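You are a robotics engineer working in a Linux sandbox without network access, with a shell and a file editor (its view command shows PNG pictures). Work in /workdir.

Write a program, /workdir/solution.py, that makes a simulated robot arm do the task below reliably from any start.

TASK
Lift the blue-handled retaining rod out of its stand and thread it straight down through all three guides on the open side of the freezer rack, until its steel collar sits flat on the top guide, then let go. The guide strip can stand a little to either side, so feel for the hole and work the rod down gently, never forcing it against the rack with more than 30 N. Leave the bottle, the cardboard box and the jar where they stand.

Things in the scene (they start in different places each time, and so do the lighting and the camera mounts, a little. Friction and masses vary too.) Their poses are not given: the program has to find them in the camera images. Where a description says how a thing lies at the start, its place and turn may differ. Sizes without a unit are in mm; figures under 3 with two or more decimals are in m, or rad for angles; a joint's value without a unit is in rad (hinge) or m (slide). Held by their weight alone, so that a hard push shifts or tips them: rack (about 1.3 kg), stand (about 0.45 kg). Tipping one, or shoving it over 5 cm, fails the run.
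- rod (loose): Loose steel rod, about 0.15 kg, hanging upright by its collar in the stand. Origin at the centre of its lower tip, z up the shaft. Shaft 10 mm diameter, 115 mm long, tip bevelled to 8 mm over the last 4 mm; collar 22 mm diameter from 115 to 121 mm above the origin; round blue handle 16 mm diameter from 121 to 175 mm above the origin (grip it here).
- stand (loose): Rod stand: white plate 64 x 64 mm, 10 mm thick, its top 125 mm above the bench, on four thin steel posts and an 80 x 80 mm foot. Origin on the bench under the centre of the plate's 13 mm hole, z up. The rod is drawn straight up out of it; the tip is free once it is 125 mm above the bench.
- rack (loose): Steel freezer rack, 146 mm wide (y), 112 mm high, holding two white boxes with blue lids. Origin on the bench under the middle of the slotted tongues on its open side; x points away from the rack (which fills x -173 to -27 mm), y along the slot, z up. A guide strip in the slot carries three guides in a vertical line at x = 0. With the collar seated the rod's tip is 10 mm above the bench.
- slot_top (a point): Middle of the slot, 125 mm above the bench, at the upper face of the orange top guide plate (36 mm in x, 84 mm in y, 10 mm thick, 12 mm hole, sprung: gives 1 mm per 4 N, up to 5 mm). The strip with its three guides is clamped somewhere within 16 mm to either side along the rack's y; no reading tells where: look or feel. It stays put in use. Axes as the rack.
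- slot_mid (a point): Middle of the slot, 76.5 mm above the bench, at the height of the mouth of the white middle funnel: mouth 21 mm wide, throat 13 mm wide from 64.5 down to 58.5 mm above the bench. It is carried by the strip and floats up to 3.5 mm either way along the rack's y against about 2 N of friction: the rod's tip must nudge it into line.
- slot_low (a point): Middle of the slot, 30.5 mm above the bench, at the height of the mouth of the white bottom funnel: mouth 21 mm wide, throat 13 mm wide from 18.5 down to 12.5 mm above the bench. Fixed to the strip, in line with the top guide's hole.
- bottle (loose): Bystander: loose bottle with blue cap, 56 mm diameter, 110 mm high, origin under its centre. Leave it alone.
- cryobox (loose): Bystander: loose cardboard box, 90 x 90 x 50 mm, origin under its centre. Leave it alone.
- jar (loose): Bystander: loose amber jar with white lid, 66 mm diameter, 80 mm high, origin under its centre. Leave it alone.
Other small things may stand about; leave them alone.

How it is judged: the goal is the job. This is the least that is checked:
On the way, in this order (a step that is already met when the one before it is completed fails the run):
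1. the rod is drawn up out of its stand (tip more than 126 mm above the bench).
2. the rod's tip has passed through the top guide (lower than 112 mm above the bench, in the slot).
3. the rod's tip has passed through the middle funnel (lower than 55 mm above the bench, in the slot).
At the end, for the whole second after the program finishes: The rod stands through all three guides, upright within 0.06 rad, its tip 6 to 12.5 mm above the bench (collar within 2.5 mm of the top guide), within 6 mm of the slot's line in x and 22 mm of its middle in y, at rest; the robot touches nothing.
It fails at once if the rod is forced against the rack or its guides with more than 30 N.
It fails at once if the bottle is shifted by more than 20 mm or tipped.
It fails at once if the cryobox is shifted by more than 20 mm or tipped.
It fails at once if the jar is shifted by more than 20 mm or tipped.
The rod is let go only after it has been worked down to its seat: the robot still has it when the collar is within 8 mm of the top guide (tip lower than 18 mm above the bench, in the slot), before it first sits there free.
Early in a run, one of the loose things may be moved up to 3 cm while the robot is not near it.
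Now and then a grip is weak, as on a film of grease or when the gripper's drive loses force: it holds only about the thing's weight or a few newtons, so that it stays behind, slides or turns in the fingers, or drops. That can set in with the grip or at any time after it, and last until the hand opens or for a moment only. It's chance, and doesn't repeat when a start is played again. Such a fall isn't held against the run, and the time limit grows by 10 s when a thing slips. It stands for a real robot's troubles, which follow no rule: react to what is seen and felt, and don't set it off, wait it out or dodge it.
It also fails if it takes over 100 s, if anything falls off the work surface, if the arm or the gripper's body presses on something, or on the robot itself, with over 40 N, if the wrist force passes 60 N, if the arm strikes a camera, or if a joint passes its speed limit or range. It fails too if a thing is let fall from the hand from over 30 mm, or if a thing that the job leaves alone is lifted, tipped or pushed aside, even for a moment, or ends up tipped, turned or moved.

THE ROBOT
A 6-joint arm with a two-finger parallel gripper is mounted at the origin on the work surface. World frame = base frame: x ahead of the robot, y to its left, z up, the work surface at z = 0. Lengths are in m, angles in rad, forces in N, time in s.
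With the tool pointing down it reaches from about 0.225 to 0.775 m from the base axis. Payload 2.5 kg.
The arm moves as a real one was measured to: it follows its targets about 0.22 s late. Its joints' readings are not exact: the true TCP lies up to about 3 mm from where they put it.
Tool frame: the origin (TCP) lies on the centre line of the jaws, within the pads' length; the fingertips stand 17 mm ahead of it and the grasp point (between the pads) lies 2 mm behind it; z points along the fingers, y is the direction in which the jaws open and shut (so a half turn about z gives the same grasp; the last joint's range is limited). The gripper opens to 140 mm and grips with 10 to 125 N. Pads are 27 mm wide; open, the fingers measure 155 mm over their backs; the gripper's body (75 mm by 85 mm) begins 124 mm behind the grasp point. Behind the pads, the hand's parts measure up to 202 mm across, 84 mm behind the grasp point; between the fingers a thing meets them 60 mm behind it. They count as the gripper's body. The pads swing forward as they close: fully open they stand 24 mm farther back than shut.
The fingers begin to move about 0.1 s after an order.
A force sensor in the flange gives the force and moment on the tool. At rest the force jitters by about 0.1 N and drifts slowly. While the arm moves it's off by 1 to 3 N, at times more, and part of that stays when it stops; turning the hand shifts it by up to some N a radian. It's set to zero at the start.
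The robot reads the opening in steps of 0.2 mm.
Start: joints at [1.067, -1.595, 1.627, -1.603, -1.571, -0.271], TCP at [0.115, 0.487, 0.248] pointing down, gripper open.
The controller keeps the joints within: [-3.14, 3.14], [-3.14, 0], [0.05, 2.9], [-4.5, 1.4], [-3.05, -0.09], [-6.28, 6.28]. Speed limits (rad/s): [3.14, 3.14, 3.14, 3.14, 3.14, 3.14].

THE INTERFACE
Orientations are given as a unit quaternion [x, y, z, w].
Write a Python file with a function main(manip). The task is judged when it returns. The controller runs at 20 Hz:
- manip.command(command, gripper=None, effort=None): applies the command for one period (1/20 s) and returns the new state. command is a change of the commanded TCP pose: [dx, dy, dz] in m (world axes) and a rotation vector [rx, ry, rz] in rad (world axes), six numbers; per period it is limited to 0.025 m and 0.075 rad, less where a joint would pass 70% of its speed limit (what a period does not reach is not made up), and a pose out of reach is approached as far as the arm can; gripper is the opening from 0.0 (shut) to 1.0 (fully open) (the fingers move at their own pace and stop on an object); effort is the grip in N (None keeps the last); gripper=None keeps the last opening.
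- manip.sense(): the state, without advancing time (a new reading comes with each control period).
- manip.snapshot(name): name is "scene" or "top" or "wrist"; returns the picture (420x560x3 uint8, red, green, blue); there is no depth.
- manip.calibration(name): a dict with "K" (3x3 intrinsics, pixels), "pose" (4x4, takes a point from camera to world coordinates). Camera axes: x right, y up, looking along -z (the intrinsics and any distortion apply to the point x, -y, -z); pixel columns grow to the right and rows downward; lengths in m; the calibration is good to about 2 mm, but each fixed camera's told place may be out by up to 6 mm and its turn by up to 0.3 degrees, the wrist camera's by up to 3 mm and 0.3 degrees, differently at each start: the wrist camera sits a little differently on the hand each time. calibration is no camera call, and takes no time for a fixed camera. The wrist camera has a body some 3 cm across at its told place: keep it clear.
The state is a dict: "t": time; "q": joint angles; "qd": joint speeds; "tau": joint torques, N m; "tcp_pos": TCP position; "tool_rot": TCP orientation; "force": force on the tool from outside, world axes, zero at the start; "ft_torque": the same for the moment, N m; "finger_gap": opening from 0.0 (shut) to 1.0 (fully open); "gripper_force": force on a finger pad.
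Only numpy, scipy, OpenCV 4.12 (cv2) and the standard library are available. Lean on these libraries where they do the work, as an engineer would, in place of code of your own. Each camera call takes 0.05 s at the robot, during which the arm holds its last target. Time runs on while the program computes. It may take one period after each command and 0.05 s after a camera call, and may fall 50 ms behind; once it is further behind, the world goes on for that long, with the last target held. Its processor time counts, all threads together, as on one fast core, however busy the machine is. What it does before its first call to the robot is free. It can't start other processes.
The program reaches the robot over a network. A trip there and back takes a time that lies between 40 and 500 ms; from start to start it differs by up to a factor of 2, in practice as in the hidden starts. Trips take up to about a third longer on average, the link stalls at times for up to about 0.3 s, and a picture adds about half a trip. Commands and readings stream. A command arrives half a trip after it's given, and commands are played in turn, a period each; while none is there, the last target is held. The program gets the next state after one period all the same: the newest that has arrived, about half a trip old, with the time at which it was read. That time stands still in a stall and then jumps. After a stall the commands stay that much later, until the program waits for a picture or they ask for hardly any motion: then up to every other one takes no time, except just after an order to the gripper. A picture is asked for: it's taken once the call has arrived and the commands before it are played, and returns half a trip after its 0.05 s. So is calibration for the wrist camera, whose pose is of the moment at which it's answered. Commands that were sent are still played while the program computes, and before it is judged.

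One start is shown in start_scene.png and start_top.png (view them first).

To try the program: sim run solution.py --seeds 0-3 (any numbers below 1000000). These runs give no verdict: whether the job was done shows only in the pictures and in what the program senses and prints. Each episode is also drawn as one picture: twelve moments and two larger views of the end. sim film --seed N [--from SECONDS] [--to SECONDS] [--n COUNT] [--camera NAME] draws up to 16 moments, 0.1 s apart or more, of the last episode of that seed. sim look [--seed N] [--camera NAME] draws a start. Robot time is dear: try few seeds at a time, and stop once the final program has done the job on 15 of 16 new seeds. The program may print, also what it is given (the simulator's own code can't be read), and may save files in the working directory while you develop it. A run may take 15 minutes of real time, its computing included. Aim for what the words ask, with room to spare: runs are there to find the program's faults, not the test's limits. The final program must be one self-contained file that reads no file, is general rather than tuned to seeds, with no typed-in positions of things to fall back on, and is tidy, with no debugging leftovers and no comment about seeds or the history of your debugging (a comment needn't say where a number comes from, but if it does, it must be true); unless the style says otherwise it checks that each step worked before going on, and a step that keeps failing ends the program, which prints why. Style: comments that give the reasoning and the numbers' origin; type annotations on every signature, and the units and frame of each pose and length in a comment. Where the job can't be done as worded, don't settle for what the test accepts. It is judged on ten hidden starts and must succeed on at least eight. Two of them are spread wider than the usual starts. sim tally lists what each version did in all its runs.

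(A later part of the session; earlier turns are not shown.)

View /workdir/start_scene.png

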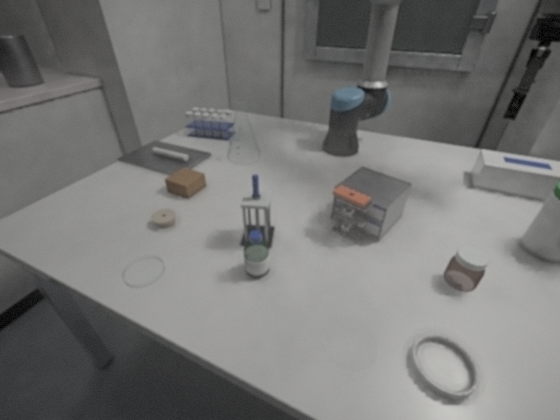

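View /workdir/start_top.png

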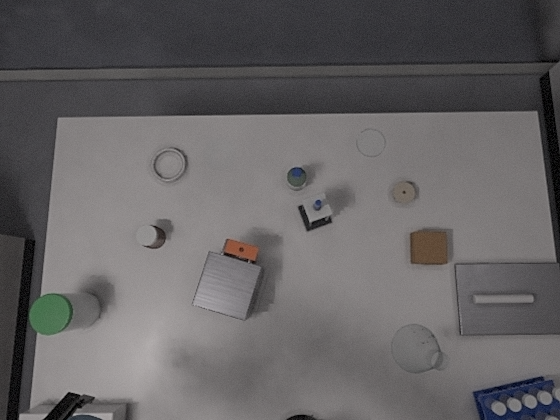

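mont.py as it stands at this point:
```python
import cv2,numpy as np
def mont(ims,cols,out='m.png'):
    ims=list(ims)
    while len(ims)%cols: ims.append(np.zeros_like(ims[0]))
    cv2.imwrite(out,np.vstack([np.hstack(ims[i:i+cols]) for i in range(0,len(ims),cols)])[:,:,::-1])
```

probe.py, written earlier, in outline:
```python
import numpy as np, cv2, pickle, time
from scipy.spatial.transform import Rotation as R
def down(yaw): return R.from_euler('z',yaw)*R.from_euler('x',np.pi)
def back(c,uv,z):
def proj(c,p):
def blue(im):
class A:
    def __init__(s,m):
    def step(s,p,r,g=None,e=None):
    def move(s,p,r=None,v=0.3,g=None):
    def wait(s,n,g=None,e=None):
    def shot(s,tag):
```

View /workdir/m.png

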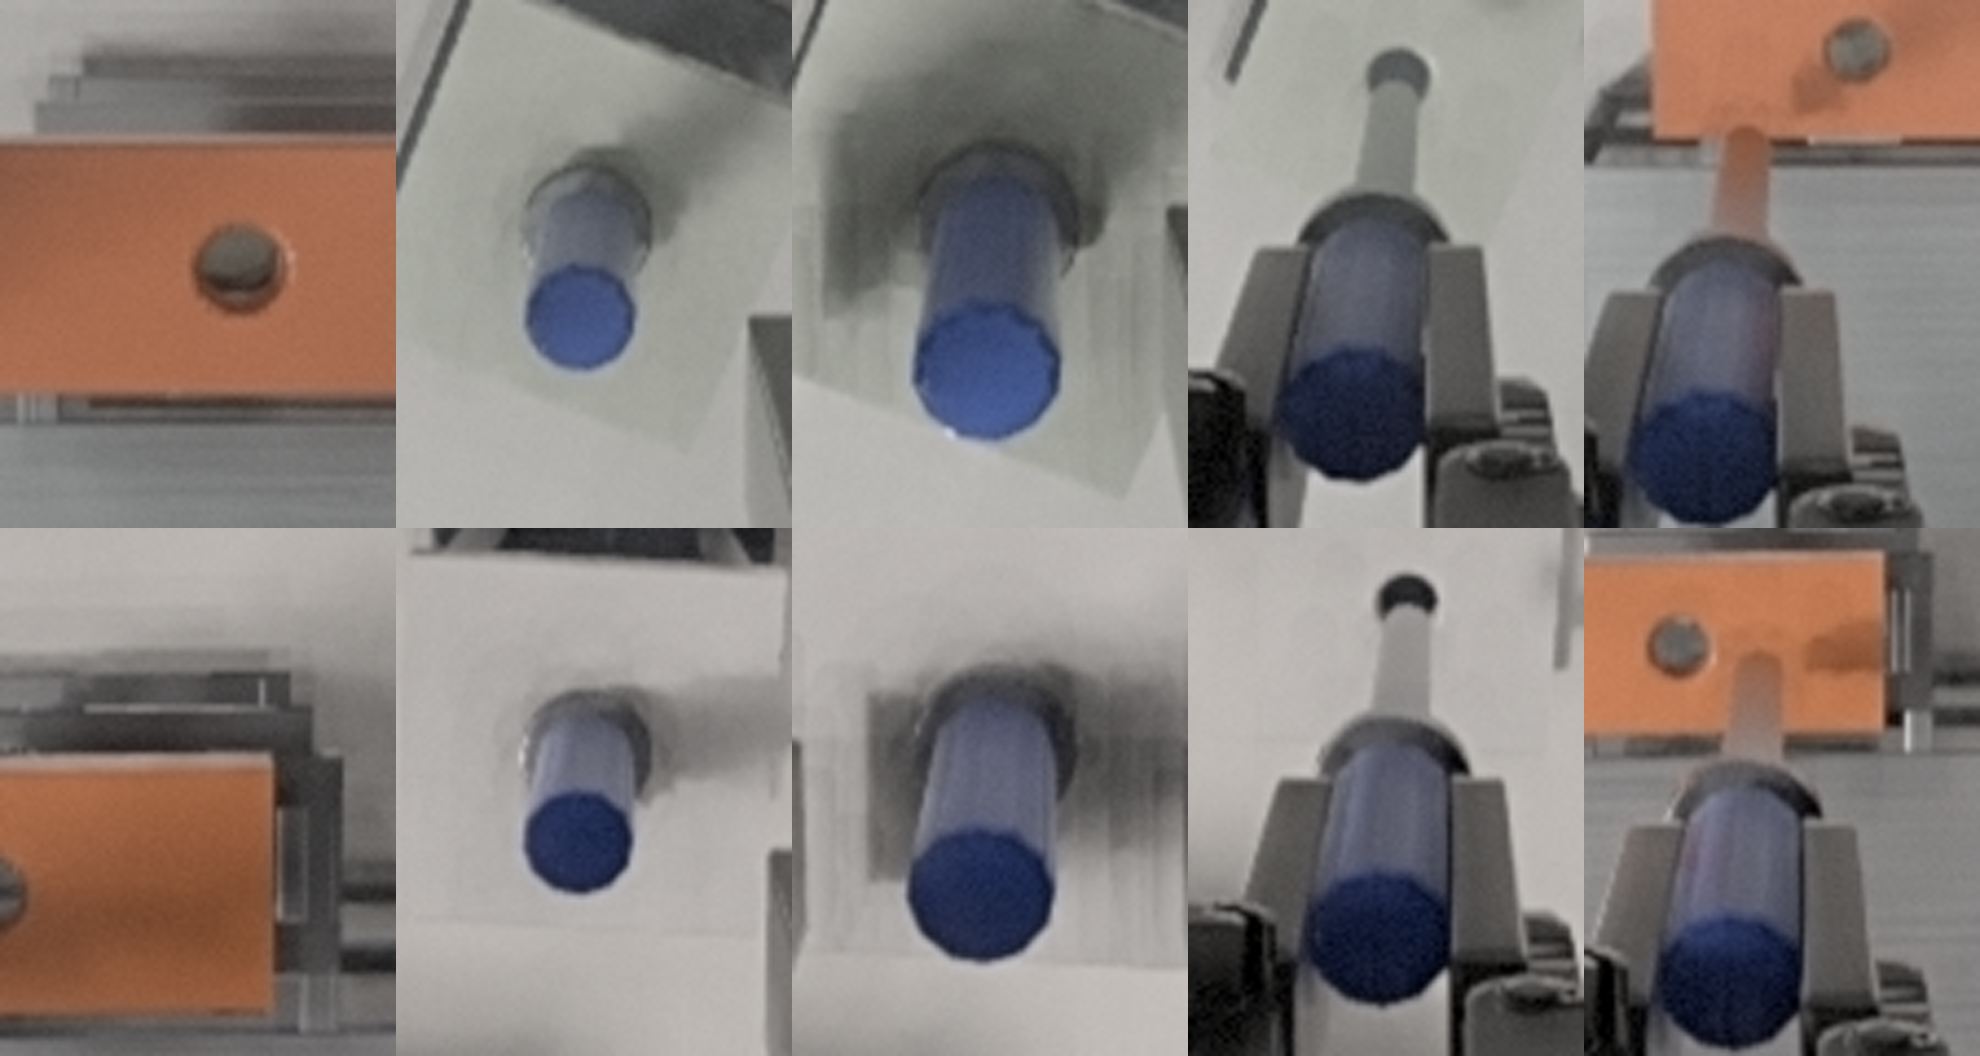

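```bash
cd /workdir; cat > t1.py <<'E'
from mont import *
from probe import *
import glob
from scipy.optimize import minimize
def projs(c,P):
    K,T=c['K'],c['pose']; q=(P-T[:3,3])@T[:3,:3]; return np.stack([K[0,2]-K[0,0]*q[...,0]/q[...,2],K[1,2]+K[1,1]*q[...,1]/q[...,2]],-1)
def rim(im,c,p,r,reach=.004):
    res=.00025; n=int((r+reach+.003)/res); g=np.arange(-n,n+1)*res
    X,Y=np.meshgrid(g,g); uv=projs(c,p+np.stack([X,Y,0*X],-1)).astype(np.float32)
    w=cv2.GaussianBlur(cv2.remap(im.astype(np.float32),uv[...,0],uv[...,1],cv2.INTER_CUBIC),(0,0),1.2)
    gy,gx=np.gradient(w,axis=(0,1)); a=np.linspace(0,2*np.pi,48,endpoint=False); m=int(reach/res)
    best=None
    for rr in r*np.arange(.9,1.11,.02):
        sc=0
        for t in a:
            cx,cy=n+rr/res*np.cos(t),n+rr/res*np.sin(t)
            e=np.sqrt(np.linalg.norm(gx*np.cos(t)+gy*np.sin(t),axis=2)).astype(np.float32)
            sc=sc+cv2.getRectSubPix(e,(2*m+1,2*m+1),(cx,cy))
        sc=cv2.resize(sc,None,fx=5,fy=5,interpolation=cv2.INTER_CUBIC)/48
        _,v,_,l=cv2.minMaxLoc(sc)
        if best is None or v>best[0]: best=(v,rr,((np.array(l)-2)/5-m)*res)
    v,rr,o=best; vis=np.clip(w,0,255).astype(np.uint8); vis=cv2.resize(vis,(300,300)); k=300/(2*n+1)
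    cv2.circle(vis,tuple(((o/res+n+.5)*k-.5).round().astype(int).tolist()),int(rr/res*k),(0,255,0),1)
    return p+np.r_[o,0],rr,v,vis
V=[]
for f in sorted(glob.glob('d/q_*')):
    F,shots,log,H,S,yaw=pickle.load(open(f,'rb')); Rw=down(yaw).as_matrix()
    for tag,im,c,s in shots:
        if tag[0]=='H' or tag in('near','over'):
            h=cv2.cvtColor(cv2.GaussianBlur(im,(0,0),0.8),cv2.COLOR_RGB2HSV); best=None
            for k in cv2.findContours(cv2.inRange(h,(0,90,50),(25,255,255)),cv2.RETR_EXTERNAL,cv2.CHAIN_APPROX_NONE)[0]:
                if len(k)<20: continue
                P=np.array([back(c,u,.125)[:2] for u in k[:,0]],np.float32); ce,(w,l),an=cv2.minAreaRect(P)
                if w>l: w,l,an=l,w,an+90
                e=abs(w-.036)+abs(l-.084)
                if best is None or e<best[0]: best=(e,np.array(ce),(an+90)%180-90,w,l)
            p,rr,v,vis=rim(im,c,np.r_[best[1],.125],.006); V.append(vis)
            print(tag,(best[1]*1e3).round(2),np.round([best[2],best[3]*1e3,best[4]*1e3],1),(p*1e3).round(2),round(rr*1e3,2),round(v,2))
        if tag[0]=='S' or tag in('grip','lift','over'):
            z=.185 if tag[0] in 'Sg' else s['tcp_pos'][2]+.029
            p0=np.r_[s['tcp_pos'][:2] if tag=='over' else S,z]
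            p,rr,v,vis=rim(im,c,p0,.008,.006); V.append(vis); print('   handle',tag,(p*1e3).round(2),(Rw.T@(p-s['tcp_pos'])*1e3).round(2),round(rr*1e3,2),round(v,2))
mont(V,6)
E
python3 t1.py
```

View /workdir/m.png

```text
H26 [ 657.36 -108.96] [18.6 36.6 86.3] [ 657.46 -108.61  125.  ] 6.6 3.12
H17 [ 657.88 -109.38] [18.6 37.2 85.9] [ 658.23 -108.93  125.  ] 6.6 3.53
H17b [ 658.07 -112.79] [19.  36.6 85. ] [ 658.22 -112.94  125.  ] 6.6 3.52
H17c [ 661.2  -113.77] [18.5 39.1 84.5] [ 662.5  -112.77  125.  ] 6.24 3.63
   handle S24 [594.19  77.27 185.  ] [ 3.22  2.56 55.  ] 7.68 3.75
   handle S22 [594.19  77.17 185.  ] [ 6.29  0.44 35.  ] 7.68 4.54
   handle S156 [594.19  76.97 185.  ] [  6.23   0.62 -29.01] 7.68 4.41
   handle grip [593.44  79.62 185.  ] [  6.31  -2.2  -28.92] 7.36 4.32
   handle lift [593.49  79.82 328.86] [  6.52  -2.28 -29.  ] 7.52 4.45
near [ 657.22 -109.15] [18.6 36.5 83. ] [ 657.32 -108.55  125.  ] 6.6 3.28
over [ 652.28 -110.4 ] [18.6 45.7 84.5] [ 656.38 -107.95  125.  ] 6.36 2.41
   handle over [634.35 -92.33 313.84] [  6.49  -2.35 -29.  ] 7.52 4.0
H26 [617.86 116.2 ] [-16.8  38.1  87.7] [618.26 116.6  125.  ] 6.48 3.67
H17 [618.15 115.71] [-16.   37.2  85.7] [618.5  116.56 125.  ] 6.6 2.91
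H17b [619.33 114.08] [-15.7  36.8  85.2] [620.43 114.73 125.  ] 6.6 3.71
H17c [620.88 115.85] [-16.2  38.2  85.3] [620.28 116.55 125.  ] 5.4 4.55
   handle S24 [691.31 -67.18 185.  ] [-2.22  0.19 55.  ] 7.52 4.75
   handle S22 [691.31 -66.98 185.  ] [ 6.46  0.3  35.  ] 7.36 5.51
   handle S156 [691.31 -66.93 185.  ] [  6.44   0.24 -29.  ] 7.36 4.97
   handle grip [691.31 -67.28 185.  ] [  6.48   0.61 -28.86] 7.2 4.36
   handle lift [691.31 -67.28 328.78] [  6.6    0.58 -29.  ] 7.2 4.18
near [617.34 115.29] [-16.   39.2  85.6] [618.14 116.84 125.  ] 6.6 3.12
over [618.   115.83] [-16.8  37.9  88.3] [618.15 116.63 125.  ] 6.48 3.44
   handle over [610.9  101.05 313.81] [  6.55   0.58 -29.  ] 7.2 3.88
```

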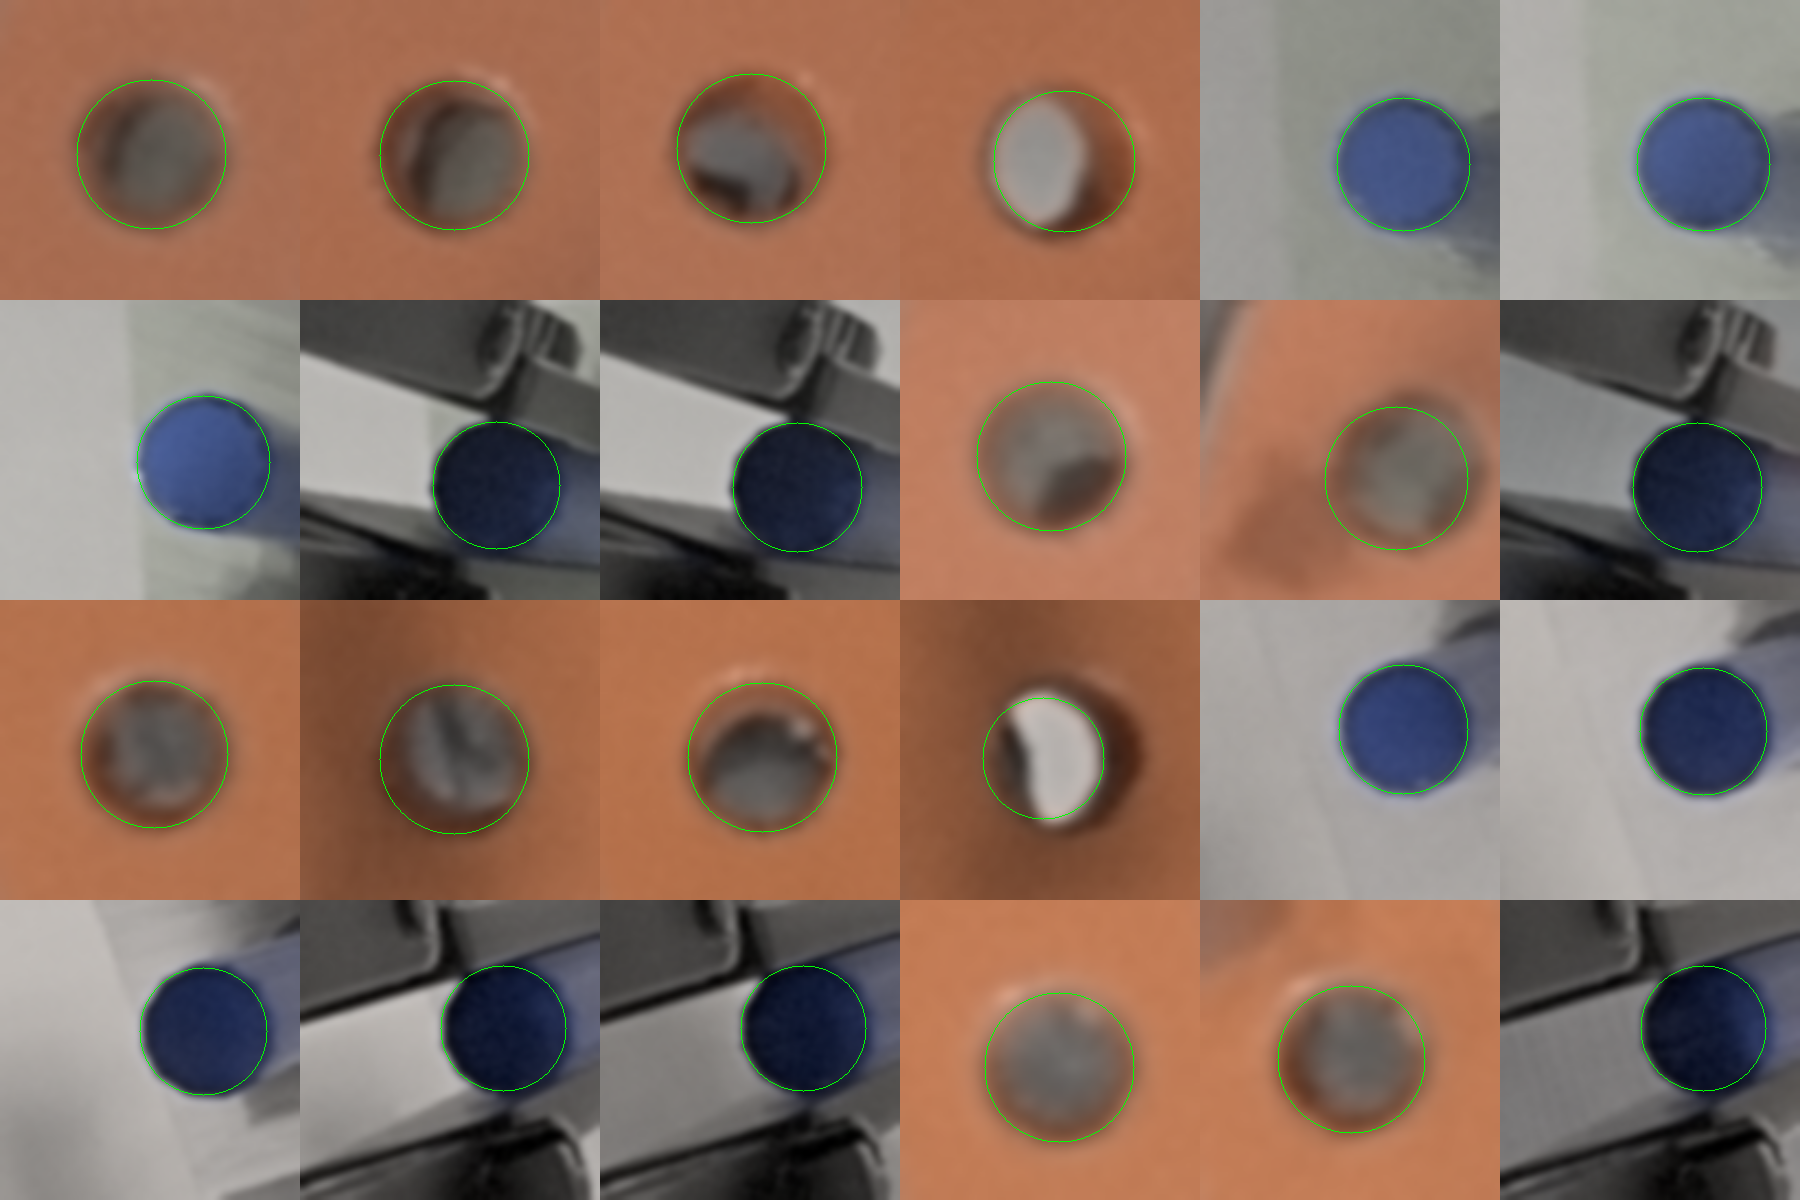

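```bash
cd /workdir; cat > base.py <<'E'
"""Thread the retaining rod from its stand through the three guides of the freezer rack.

Units are m, rad, N and s. Positions are in the world (base) frame unless a comment names
another frame; heights are z above the bench.
"""
from __future__ import annotations

from dataclasses import dataclass
from typing import Any, Optional

import cv2
import numpy as np
from scipy.spatial.transform import Rotation

# Geometry from the task description. Rod lengths run up the shaft from its tip, in m.
ROD_LENGTH = 0.175
COLLAR_TOP = 0.121
HANDLE_RADIUS = 0.008
COLLAR_RADIUS = 0.011
PLATE_Z = 0.125                 # upper face of both the stand's plate and the top guide
SEATED_TIP_Z = 0.010            # tip of a rod that hangs by its collar from either plate
GUIDE_SIZE = (0.036, 0.084)     # top guide along the rack's x and y
JAW_SPAN = 0.140
PERIOD = 0.05                   # s, one controller cycle

UP = np.array([0.0, 0.0, 1.0])


class StepFailed(Exception):
    """A step could not be completed; the message says why."""


@dataclass
class View:
    """A picture with its intrinsics (pixels) and its camera-to-world pose (4x4, m)."""

    image: np.ndarray
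    K: np.ndarray
    pose: np.ndarray

    @property
    def eye(self) -> np.ndarray:
        """The camera's position (world, m)."""
        return self.pose[:3, 3]

    def project(self, points: np.ndarray) -> np.ndarray:
        """Pixels (column, row) of world points (..., 3)."""
        local = (points - self.eye) @ self.pose[:3, :3] * [1, -1, -1]
        return (local @ self.K.T)[..., :2] / local[..., 2:]

    def on_plane(self, pixels: np.ndarray, z: float) -> np.ndarray:
        """World points where the rays of pixels (..., 2) meet the level plane at height z."""
        flat = (pixels - self.K[:2, 2]) / np.diag(self.K)[:2]
        rays = np.stack([flat[..., 0], -flat[..., 1], -np.ones(flat.shape[:-1])], -1)
        rays = rays @ self.pose[:3, :3].T
        return self.eye + rays * (z - self.eye[2]) / rays[..., 2:]


def at(xy: np.ndarray, z: float) -> np.ndarray:
    """The world point above xy at height z."""
    return np.array([xy[0], xy[1], z])


def pointing_down(yaw: float) -> Rotation:
    """Tool orientation with z straight down and x turned by yaw from the world's x."""
    return Rotation.from_euler("xz", [np.pi, yaw])


def blueness(image: np.ndarray) -> np.ndarray:
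    """Blue's excess over red and green as a share of blue, which shading changes little."""
    rgb = cv2.GaussianBlur(image.astype(np.float32), (0, 0), 0.8)
    return (rgb[..., 2] - rgb[..., :2].mean(axis=2)) / (rgb[..., 2] + 20.0)


def blobs(mask: np.ndarray, min_pixels: int) -> list[np.ndarray]:
    """The pixels (n x 2: column, row) of each connected patch of the mask."""
    count, labels, stats, _ = cv2.connectedComponentsWithStats(mask.astype(np.uint8))
    return [np.argwhere(labels == k)[:, ::-1].astype(float) for k in range(1, count)
            if stats[k, cv2.CC_STAT_AREA] >= min_pixels]


def fit_rim(view, guess, radii, reach, angles=None):
    cell = 0.00025
    half, shift = int((radii[1] + reach) / cell) + 8, int(reach / cell)
    grid = np.arange(-half, half + 1) * cell
    x, y = np.meshgrid(grid, grid)
    pixels = view.project(guess + np.stack([x, y, np.zeros_like(x)], -1)).astype(np.float32)
    patch = cv2.remap(view.image.astype(np.float32), pixels, None, cv2.INTER_CUBIC)
    d_y, d_x = np.gradient(cv2.GaussianBlur(patch, (0, 0), 1.2), axis=(0, 1))
    if angles is None:
        angles = np.linspace(0, 2 * np.pi, 48, endpoint=False)
    trials = np.arange(radii[0], radii[1] + 1e-9, 0.0001)
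    votes = np.zeros((len(trials), 2 * shift + 1, 2 * shift + 1), np.float32)
    for cos, sin in zip(np.cos(angles), np.sin(angles)):
        edge = np.sqrt(np.linalg.norm(d_x * cos + d_y * sin, axis=2)).astype(np.float32)
        for vote, radius in zip(votes, trials / cell):
            vote += cv2.getRectSubPix(edge, vote.shape, (half + radius * cos, half + radius * sin))
    best = int(np.argmax(votes.max(axis=(1, 2))))
    fine = cv2.resize(votes[best], None, fx=5, fy=5, interpolation=cv2.INTER_CUBIC)
    _, peak, _, where = cv2.minMaxLoc(fine)
    return guess + at(((np.array(where) - 2) / 5 - shift) * cell, 0.0), trials[best], peak / len(angles)


def find_guide(view):
    hsv = cv2.cvtColor(cv2.GaussianBlur(view.image, (0, 0), 0.8), cv2.COLOR_RGB2HSV)
    found = []
    for pixels in blobs(cv2.inRange(hsv, (0, 85, 40), (22, 255, 255)), 150):
        points = view.on_plane(pixels, PLATE_Z)[:, :2].astype(np.float32)
        centre, (short, long), degrees = cv2.minAreaRect(points)
        if short > long:
            short, long, degrees = long, short, degrees + 90
        misfit = abs(short - GUIDE_SIZE[0]) + abs(long - GUIDE_SIZE[1])
        found.append((misfit, np.array(centre), np.radians((degrees + 90) % 180 - 90)))
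    return min(found, key=lambda item: item[0])


def find_handle(top, scene):
    side = cv2.dilate(blueness(scene.image), np.ones((5, 7)))
    found = []
    for pixels in blobs(blueness(top.image) > 0.13, 6):
        if len(pixels) < 120:
            xy = top.on_plane(pixels.mean(axis=0), .175)[:2]
            spots = scene.project(np.array([at(xy, z) for z in (.14, .16, .18)])).astype(np.float32)
            found.append((cv2.remap(side, spots[None], None, cv2.INTER_NEAREST).min(), xy))
    return max(found, key=lambda item: item[0])


def find_handle_top(view, near):
    found = []
    for pixels in blobs(cv2.morphologyEx((blueness(view.image) > 0.2).astype(np.uint8), cv2.MORPH_OPEN, np.ones((5, 5))), 60):
        points = view.on_plane(pixels, near[2])
        away = at(points.mean(axis=0) - view.eye, 0.0)
        away /= np.linalg.norm(away)
        along = points @ away
        end = points[along > along.max() - HANDLE_RADIUS]
        found.append(end.mean(axis=0) - away * 0.42 * HANDLE_RADIUS)
    guess = min(found, key=lambda p: np.linalg.norm(p - near))
    return fit_rim(view, guess, (.0070, .0082), .003)


class Arm:
    def __init__(self, manip):
        self.manip = manip
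        self.state = manip.sense()
        self.pos = np.array(self.state["tcp_pos"])
        self.rot = Rotation.from_quat(self.state["tool_rot"])
        wrist = manip.calibration("wrist")
        self.K = wrist["K"]
        self.mount = np.linalg.inv(self.read_pose()) @ wrist["pose"]

    def read_pose(self):
        pose = np.eye(4)
        pose[:3, :3] = Rotation.from_quat(self.state["tool_rot"]).as_matrix()
        pose[:3, 3] = self.state["tcp_pos"]
        return pose

    def step(self, pos, rot, gap=None, effort=None):
        change = np.r_[pos - self.pos, (rot * self.rot.inv()).as_rotvec()]
        self.state = self.manip.command(change, None if gap is None else gap / JAW_SPAN, effort)
        self.pos, self.rot = np.array(pos), rot

    def glide(self, pos, rot=None, speed=0.35, accel=1.0, gap=None):
        start, turned = self.pos, self.rot
        turn = np.zeros(3) if rot is None else (rot * turned.inv()).as_rotvec()
        length, angle = np.linalg.norm(pos - start), np.linalg.norm(turn)
        duration = max(np.pi / 2 * length / speed, np.pi / 2 * angle / 1.4, np.pi * np.sqrt(length / accel / 2), np.pi * np.sqrt(angle / 10))
        count = int(duration / PERIOD) + 1
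        for k in range(1, count + 1):
            share = (1 - np.cos(np.pi * k / count)) / 2
            self.step(start + share * (pos - start), Rotation.from_rotvec(share * turn) * turned, gap)

    def settle(self):
        for _ in range(60):
            self.step(self.pos, self.rot)
            if np.linalg.norm(self.state["tcp_pos"] - self.pos) < .0005 and np.abs(self.state["qd"]).max() < .005:
                return
        print('unsettled')

    def look(self):
        self.settle()
        image = self.manip.snapshot("wrist")
        self.step(self.pos, self.rot)
        return View(image, self.K, self.read_pose() @ self.mount)
E
cat base.py > probe.py; cat >> probe.py <<'E'
import pickle,time
np.set_printoptions(precision=2,suppress=True,linewidth=200)
def main(m):
    a=Arm(m); V=[]
    top,scene=[View(m.snapshot(n),**{k:m.calibration(n)[k] for k in('K','pose')}) for n in('top','scene')]
    _,H,yaw=find_guide(top); _,S=find_handle(top,scene)
    def look(tag):
        v=a.look(); V.append((tag,vars(v),a.state)); print(tag,a.state['t']); return v
    a.glide(at(a.pos,.32)); a.glide(at(S,.32),pointing_down(yaw+3.1))
    p1=find_handle_top(look('A'),at(S,.185)); print(p1[0]*1e3,p1[1]*1e3,p1[2])
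    a.glide(at(p1[0],.32),pointing_down(yaw))
    p2=find_handle_top(look('B'),at(S,.185)); print(p2[0]*1e3,p2[1]*1e3,p2[2])
    S=(p1[0]+p2[0])[:2]/2; bias=S-p2[0][:2]
    def hand(tag):
        p=find_handle_top(look(tag),a.pos+.029*UP); print('  hand',a.rot.inv().apply(p[0]-a.state['tcp_pos'])*1e3,p[1]*1e3,p[2],a.state['finger_gap']*140,a.state['gripper_force'])
    a.glide(at(S,.156),gap=.045); hand('open')
    for e in (12,20):
        for i in range(20): a.step(a.pos,a.rot,0,e)
        hand('grip'); f0=a.state['force']
        for i in range(50):
            a.step(a.pos-UP*(.0001 if i<40 else 0),a.rot)
            if i%3==0: print(e,round(a.pos[2]*1e3,2),a.state['tcp_pos']*1e3,a.state['force']-f0)
        hand('pushed')
        for i in range(15): a.step(a.pos,a.rot,.045)
        a.glide(at(S,.156))
    for i in range(20): a.step(a.pos,a.rot,0,12)
    hand('grip'); a.glide(at(S,.32),speed=.15); hand('up')
    ex=np.array([np.cos(yaw),np.sin(yaw)])
    a.glide(at(H-.03*ex,.32)); hand('near'); v=View(**V[-1][1]); _,H,_=find_guide(v); p=fit_rim(v,at(H,.125),(.0064,.0072),.003); print(H*1e3,p[0]*1e3,p[1:])
    H=p[0][:2]+bias
    a.glide(at(H,.32)); a.glide(at(H,.28)); hand('hover'); f0=a.state['force'];t0=a.state['ft_torque']; i=0
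    while i<300:
        a.step(at(H,max(a.pos[2]-.0005,.155)),a.rot); i+=1; f=a.state['force']-f0
        if i%4==0: print(round(a.pos[2]*1e3-146,2),round(a.state['tcp_pos'][2]*1e3-146,2),a.rot.inv().apply(f),a.rot.inv().apply(a.state['ft_torque']-t0))
        if f[2]>8 or a.state['tcp_pos'][2]<.1555: break
    hand('end')
    for i in range(15): a.step(a.pos,a.rot,.045)
    a.glide(at(H,.25)); look('fin')
    pickle.dump((vars(top),vars(scene),V),open('d/r_%d.pkl'%(time.time()*1000),'wb'))
E
sim run probe.py --seeds 3-3
```

```text
seed 3: ran (43.25 s)
  peaks (forces smoothed over 0.04 s; joint_speed as a share of its limit): {'wrist_N': 39.69, 'joint_speed': 0.68}
  printed:
    A 4.2833
    [450.77 148.07 185.  ] 7.600000000000001 4.097701708475749
    B 8.7667
    [450.78 149.37 185.  ] 7.500000000000002 3.989818572998047
    open 10.6667
      hand [  0.55  -0.08 -28.99] 7.8000000000000025 4.268240610758464 44.94999999999999 0.0
    grip 11.975
      hand [  0.27  -0.1  -28.95] 7.500000000000002 4.268268585205078 15.344999999999999 15.191527605056763
    12 155.9 [450.81 148.72 156.05] [ 0.05 -0.12  0.15]
    12 155.6 [450.81 148.72 156.05] [ 0.19 -0.26 -0.02]
    12 155.3 [450.84 148.73 156.02] [-0.56 -0.06  2.1 ]
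    12 155.0 [450.93 148.73 155.97] [-1.28 -0.14  4.84]
    12 154.7 [451.07 148.74 155.91] [-1.73  0.15  8.27]
    12 154.4 [451.2  148.75 155.85] [-2.47 -0.12 11.68]
    12 154.1 [451.34 148.75 155.8 ] [-3.01 -0.1  14.76]
    12 153.8 [451.49 148.77 155.74] [-3.6   0.07 18.42]
    12 153.5 [451.63 148.77 155.67] [-4.13 -0.11 21.9 ]
    12 153.2 [451.77 148.78 155.61] [-4.54 -0.13 25.38]
    12 152.9 [451.92 148.79 155.56] [-5.15  0.07 28.66]
    12 152.6 [452.04 148.8  155.43] [-4.73  0.22 29.86]
    12 152.3 [452.14 148.8  155.25] [-4.76  0.35 32.1 ]
    12 152.0 [452.24 148.81 155.06] [-5.05  0.24 33.41]
    12 152.0 [452.32 148.81 154.87] [-4.73  0.46 34.59]
    12 152.0 [452.41 148.81 154.68] [-4.84  0.36 35.17]
    12 152.0 [452.42 148.82 154.63] [-4.74  0.44 35.38]
    unsettled
    pushed 17.7667
      hand [ -0.97  -0.41 -26.41] 8.000000000000004 4.081478754679362 15.344999999999999 18.463103771209717
    grip 20.0083
      hand [  1.38  -0.19 -29.14] 7.600000000000001 4.189318339029948 15.034999999999998 21.47682934999466
    20 155.9 [450.67 148.71 155.86] [-0.16  0.02  0.03]
    20 155.6 [450.67 148.71 155.85] [-0.18 -0.14  0.04]
    20 155.3 [450.67 148.71 155.73] [-0.26  0.02 -0.21]
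    20 155.0 [450.67 148.71 155.51] [-0.27  0.12 -0.34]
    20 154.7 [450.7  148.72 155.28] [-0.42  0.12  1.49]
    20 154.4 [450.86 148.73 155.22] [-0.89  0.05  5.2 ]
    20 154.1 [450.99 148.74 155.16] [-1.42 -0.03  8.62]
    20 153.8 [451.12 148.74 155.1 ] [-2.71 -0.03 12.49]
    20 153.5 [451.19 148.74 155.04] [-4.17 -0.17 16.67]
    20 153.2 [451.3  148.75 154.99] [-4.17 -0.49 19.52]
    20 152.9 [451.46 148.77 154.93] [-4.98 -0.23 23.27]
    20 152.6 [451.6  148.77 154.87] [-5.37 -0.41 26.59]
    20 152.3 [451.72 148.78 154.82] [-6.16 -0.51 30.04]
    20 152.0 [451.88 148.79 154.75] [-6.58 -0.44 33.93]
    20 152.0 [452.02 148.8  154.7 ] [-7.23 -0.58 36.84]
    20 152.0 [452.14 148.8  154.65] [-7.8  -0.46 39.51]
    20 152.0 [452.19 148.81 154.63] [-8.13 -0.01 40.5 ]
    unsettled
    pushed 25.7917
      hand [  0.12  -0.44 -26.37] 7.8000000000000025 4.154680887858073 15.19 24.888921082019806
    grip 28.0333
      hand [  2.72  -0.19 -29.14] 7.500000000000002 4.305667559305827 15.344999999999999 15.244905352592468
    up 30.7333
      hand [  2.75  -0.18 -29.15] 7.500000000000002 4.773252487182617 15.344999999999999 15.225487053394318
    near 32.9167
      hand [  2.62  -0.21 -29.14] 7.500000000000002 4.5598710378011065 15.344999999999999 15.225172340869904
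    [ 500.11 -108.22] [ 502.01 -106.97  125.  ] (np.float64(0.006600000000000001), 2.7578856150309243)
    hover 34.9
      hand [  2.73  -0.12 -29.15] 7.500000000000002 4.53253968556722 15.344999999999999 15.22519826889038
    132.0 133.84 [ 0.28 -0.09  0.07] [-0.    0.01  0.01]
    130.0 132.98 [-0.6   0.22 -0.23] [-0.    0.01  0.01]
    128.0 131.51 [-0.2   0.32 -0.54] [-0.    0.01 -0.  ]
    126.0 129.4 [ 0.06  0.58 -0.67] [-0.01  0.01  0.  ]
    124.0 127.5 [ 0.16  0.34 -0.28] [-0.01  0.01  0.01]
    122.0 125.5 [ 0.07 -0.12 -0.44] [-0.01 -0.    0.  ]
    120.0 123.46 [-0.62 -0.28 -2.68] [ 0.09 -0.04  0.01]
    118.0 121.93 [-0.55 -0.41 -7.48] [0.21 0.04 0.  ]
    unsettled
    end 39.8417
      hand [  1.85  -0.23 -27.86] 7.600000000000001 4.519432703653972 15.344999999999999 16.399629414081573
    fin 41.825
seed 3 drawn, picture: /workdir/pics/film_4_3.png
1 run
```

```bash
cd /workdir; python3 -c "
from mont import *
import pickle,glob
d=pickle.load(open(sorted(glob.glob('d/r_*'))[-1],'rb'));S={s[0]:s[1]['image'] for s in d[2]}
mont([cv2.resize(S[t][110:300,200:340],None,fx=3.5,fy=3.5,interpolation=cv2.INTER_CUBIC) for t in ('near','hover','end','fin')],4)"
```

View /workdir/m.png

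View /workdir/pics/film_4_3.png

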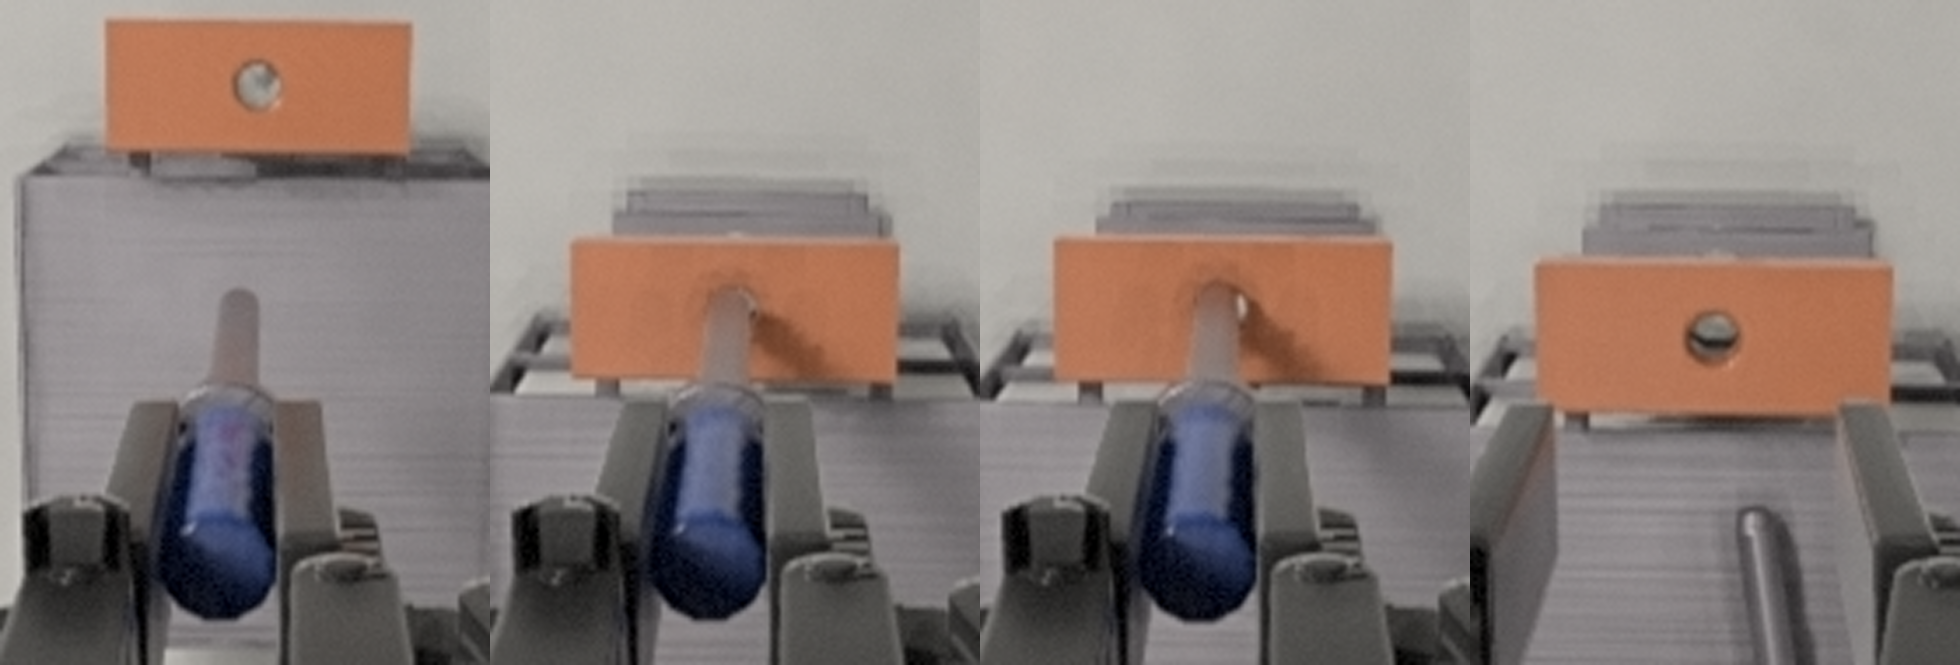

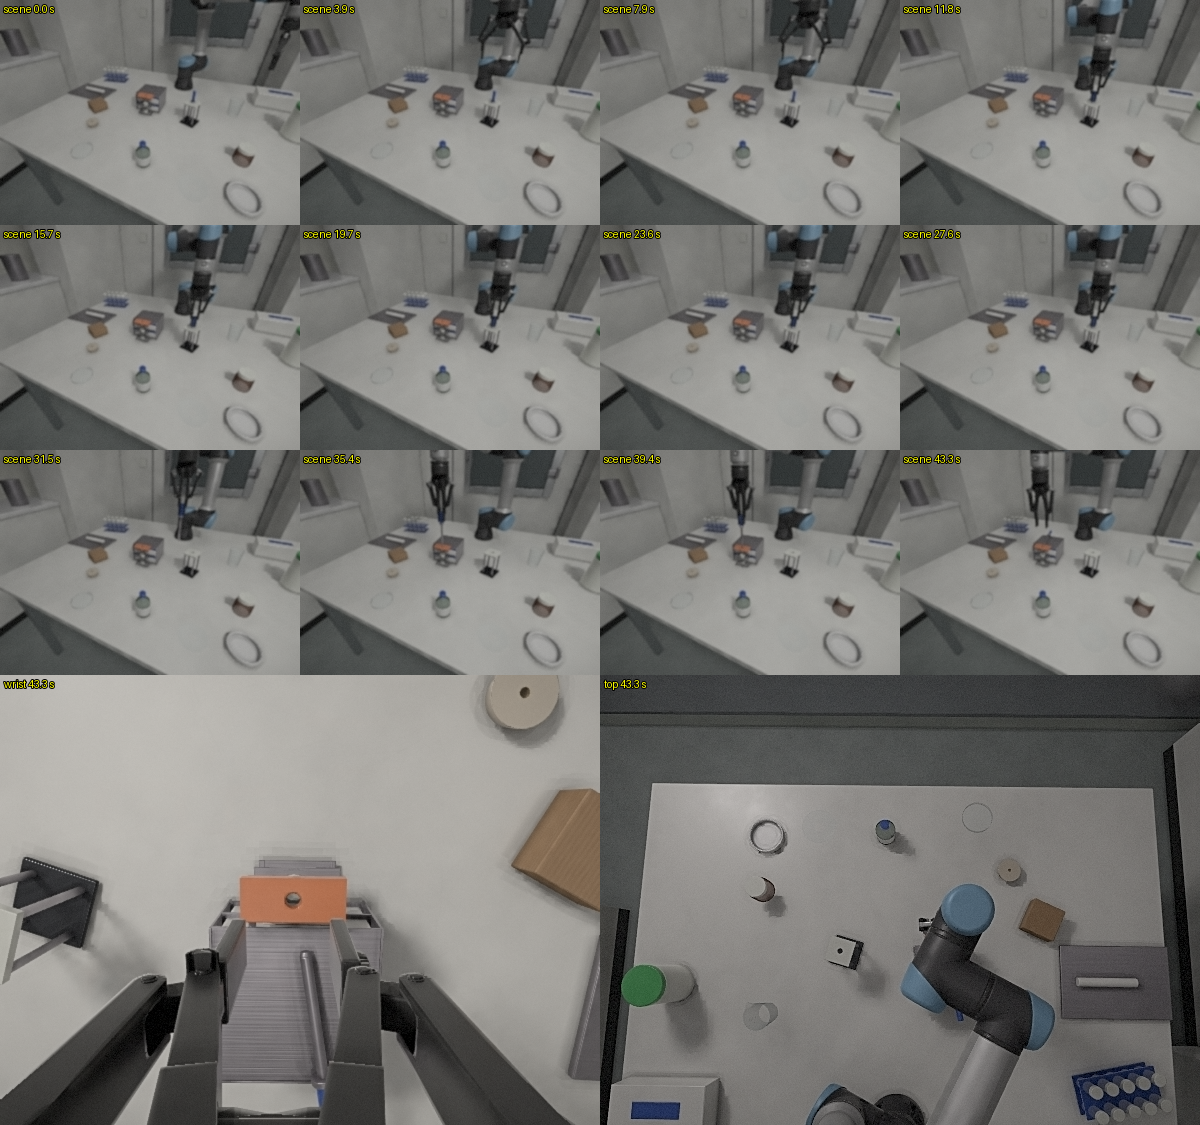

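```bash
cd /workdir; cat > t2.py <<'E'
from mont import *
from base import *
import pickle,glob
np.set_printoptions(precision=2,suppress=True)
L=[]
for f in sorted(glob.glob('d/q_*')):
    L+=[(t,View(im,c['K'],c['pose'])) for t,im,c,s in pickle.load(open(f,'rb'))[1] if t in('H26','H17','near','lift')]
L+=[(t,View(**v)) for t,v,s in pickle.load(open(sorted(glob.glob('d/r_*'))[0],'rb'))[2] if t in('near','fin')]
V=[]
for t,v in L:
    _,H,yaw=find_guide(v); Rz=Rotation.from_euler('z',yaw); cell=.00025
    x,y=np.meshgrid(np.arange(-100,101)*cell,np.arange(-200,201)*cell)
    P=at(H,.125)+Rz.apply(np.stack([x,y,0*x],-1).reshape(-1,3)).reshape(401,201,3)
    w=cv2.remap(v.image.astype(np.float32),v.project(P).astype(np.float32),None,cv2.INTER_CUBIC)
    o=w[...,0]-w[...,2]
    def edges(prof,h):
        g=np.abs(np.gradient(prof)); c=len(prof)//2; r=[]
        for s in(-1,1):
            i=np.arange(c+s*h-14,c+s*h+15); k=np.maximum(g[i]-g[i].max()*.3,0); r.append(((i*k).sum()/k.sum()-c)*.25)
        return np.array([np.mean(r),r[1]-r[0]])
    p=fit_rim(v,at(H,.125),(.0064,.0072),.003); q=Rz.inv().apply(p[0]-at(H,.125))
    print(t,H*1e3,'x',edges(o[60:340].mean(0),72),'y',edges(o[:,45:155].mean(1),168),'rim',q[:2]*1e3,p[1])
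    vis=cv2.resize(np.clip(w,0,255).astype(np.uint8),None,fx=2,fy=2); cv2.circle(vis,(int(200.5+q[0]*8000),int(400.5+q[1]*8000)),int(p[1]*8000),(0,255,0)); V.append(vis)
mont(V,5)
E
python3 t2.py
```

View /workdir/m.png

```text
H26 [ 657.37 -108.98] x [ 0.43 36.52] y [-0.14 84.76] rim [0.22 0.35] 0.006600000000000001
H17 [ 657.91 -109.47] x [ 0.41 36.85] y [ 0.13 84.82] rim [0.48 0.47] 0.006700000000000001
lift [ 658.91 -107.08] x [-0.14 36.89] y [-0.24 87.49] rim [-0.39 -1.77] 0.006500000000000001
near [ 657.17 -108.97] x [ 0.53 36.28] y [ 0.06 84.44] rim [0.22 0.35] 0.006600000000000001
H26 [618.16 115.75] x [-0.09 36.53] y [ 0.31 84.46] rim [-0.1   0.86] 0.006500000000000001
H17 [618.38 115.89] x [ 0.15 36.95] y [ 0.44 84.37] rim [-0.04  0.67] 0.006800000000000001
lift [619.91 120.24] x [-0.6  37.48] y [-0.23 78.65] rim [-1.78 -3.78] 0.0064
near [617.4 115.4] x [ 0.23 36.38] y [ 1.02 84.38] rim [0.33 1.55] 0.006700000000000001
near [ 500.11 -108.22] x [ 0.77 36.14] y [ 0.42 84.29] rim [1.97 1.13] 0.006600000000000001
fin [ 500.06 -109.21] x [ 0.83 37.19] y [ 0.69 84.67] rim [0.97 0.83] 0.006900000000000002
```

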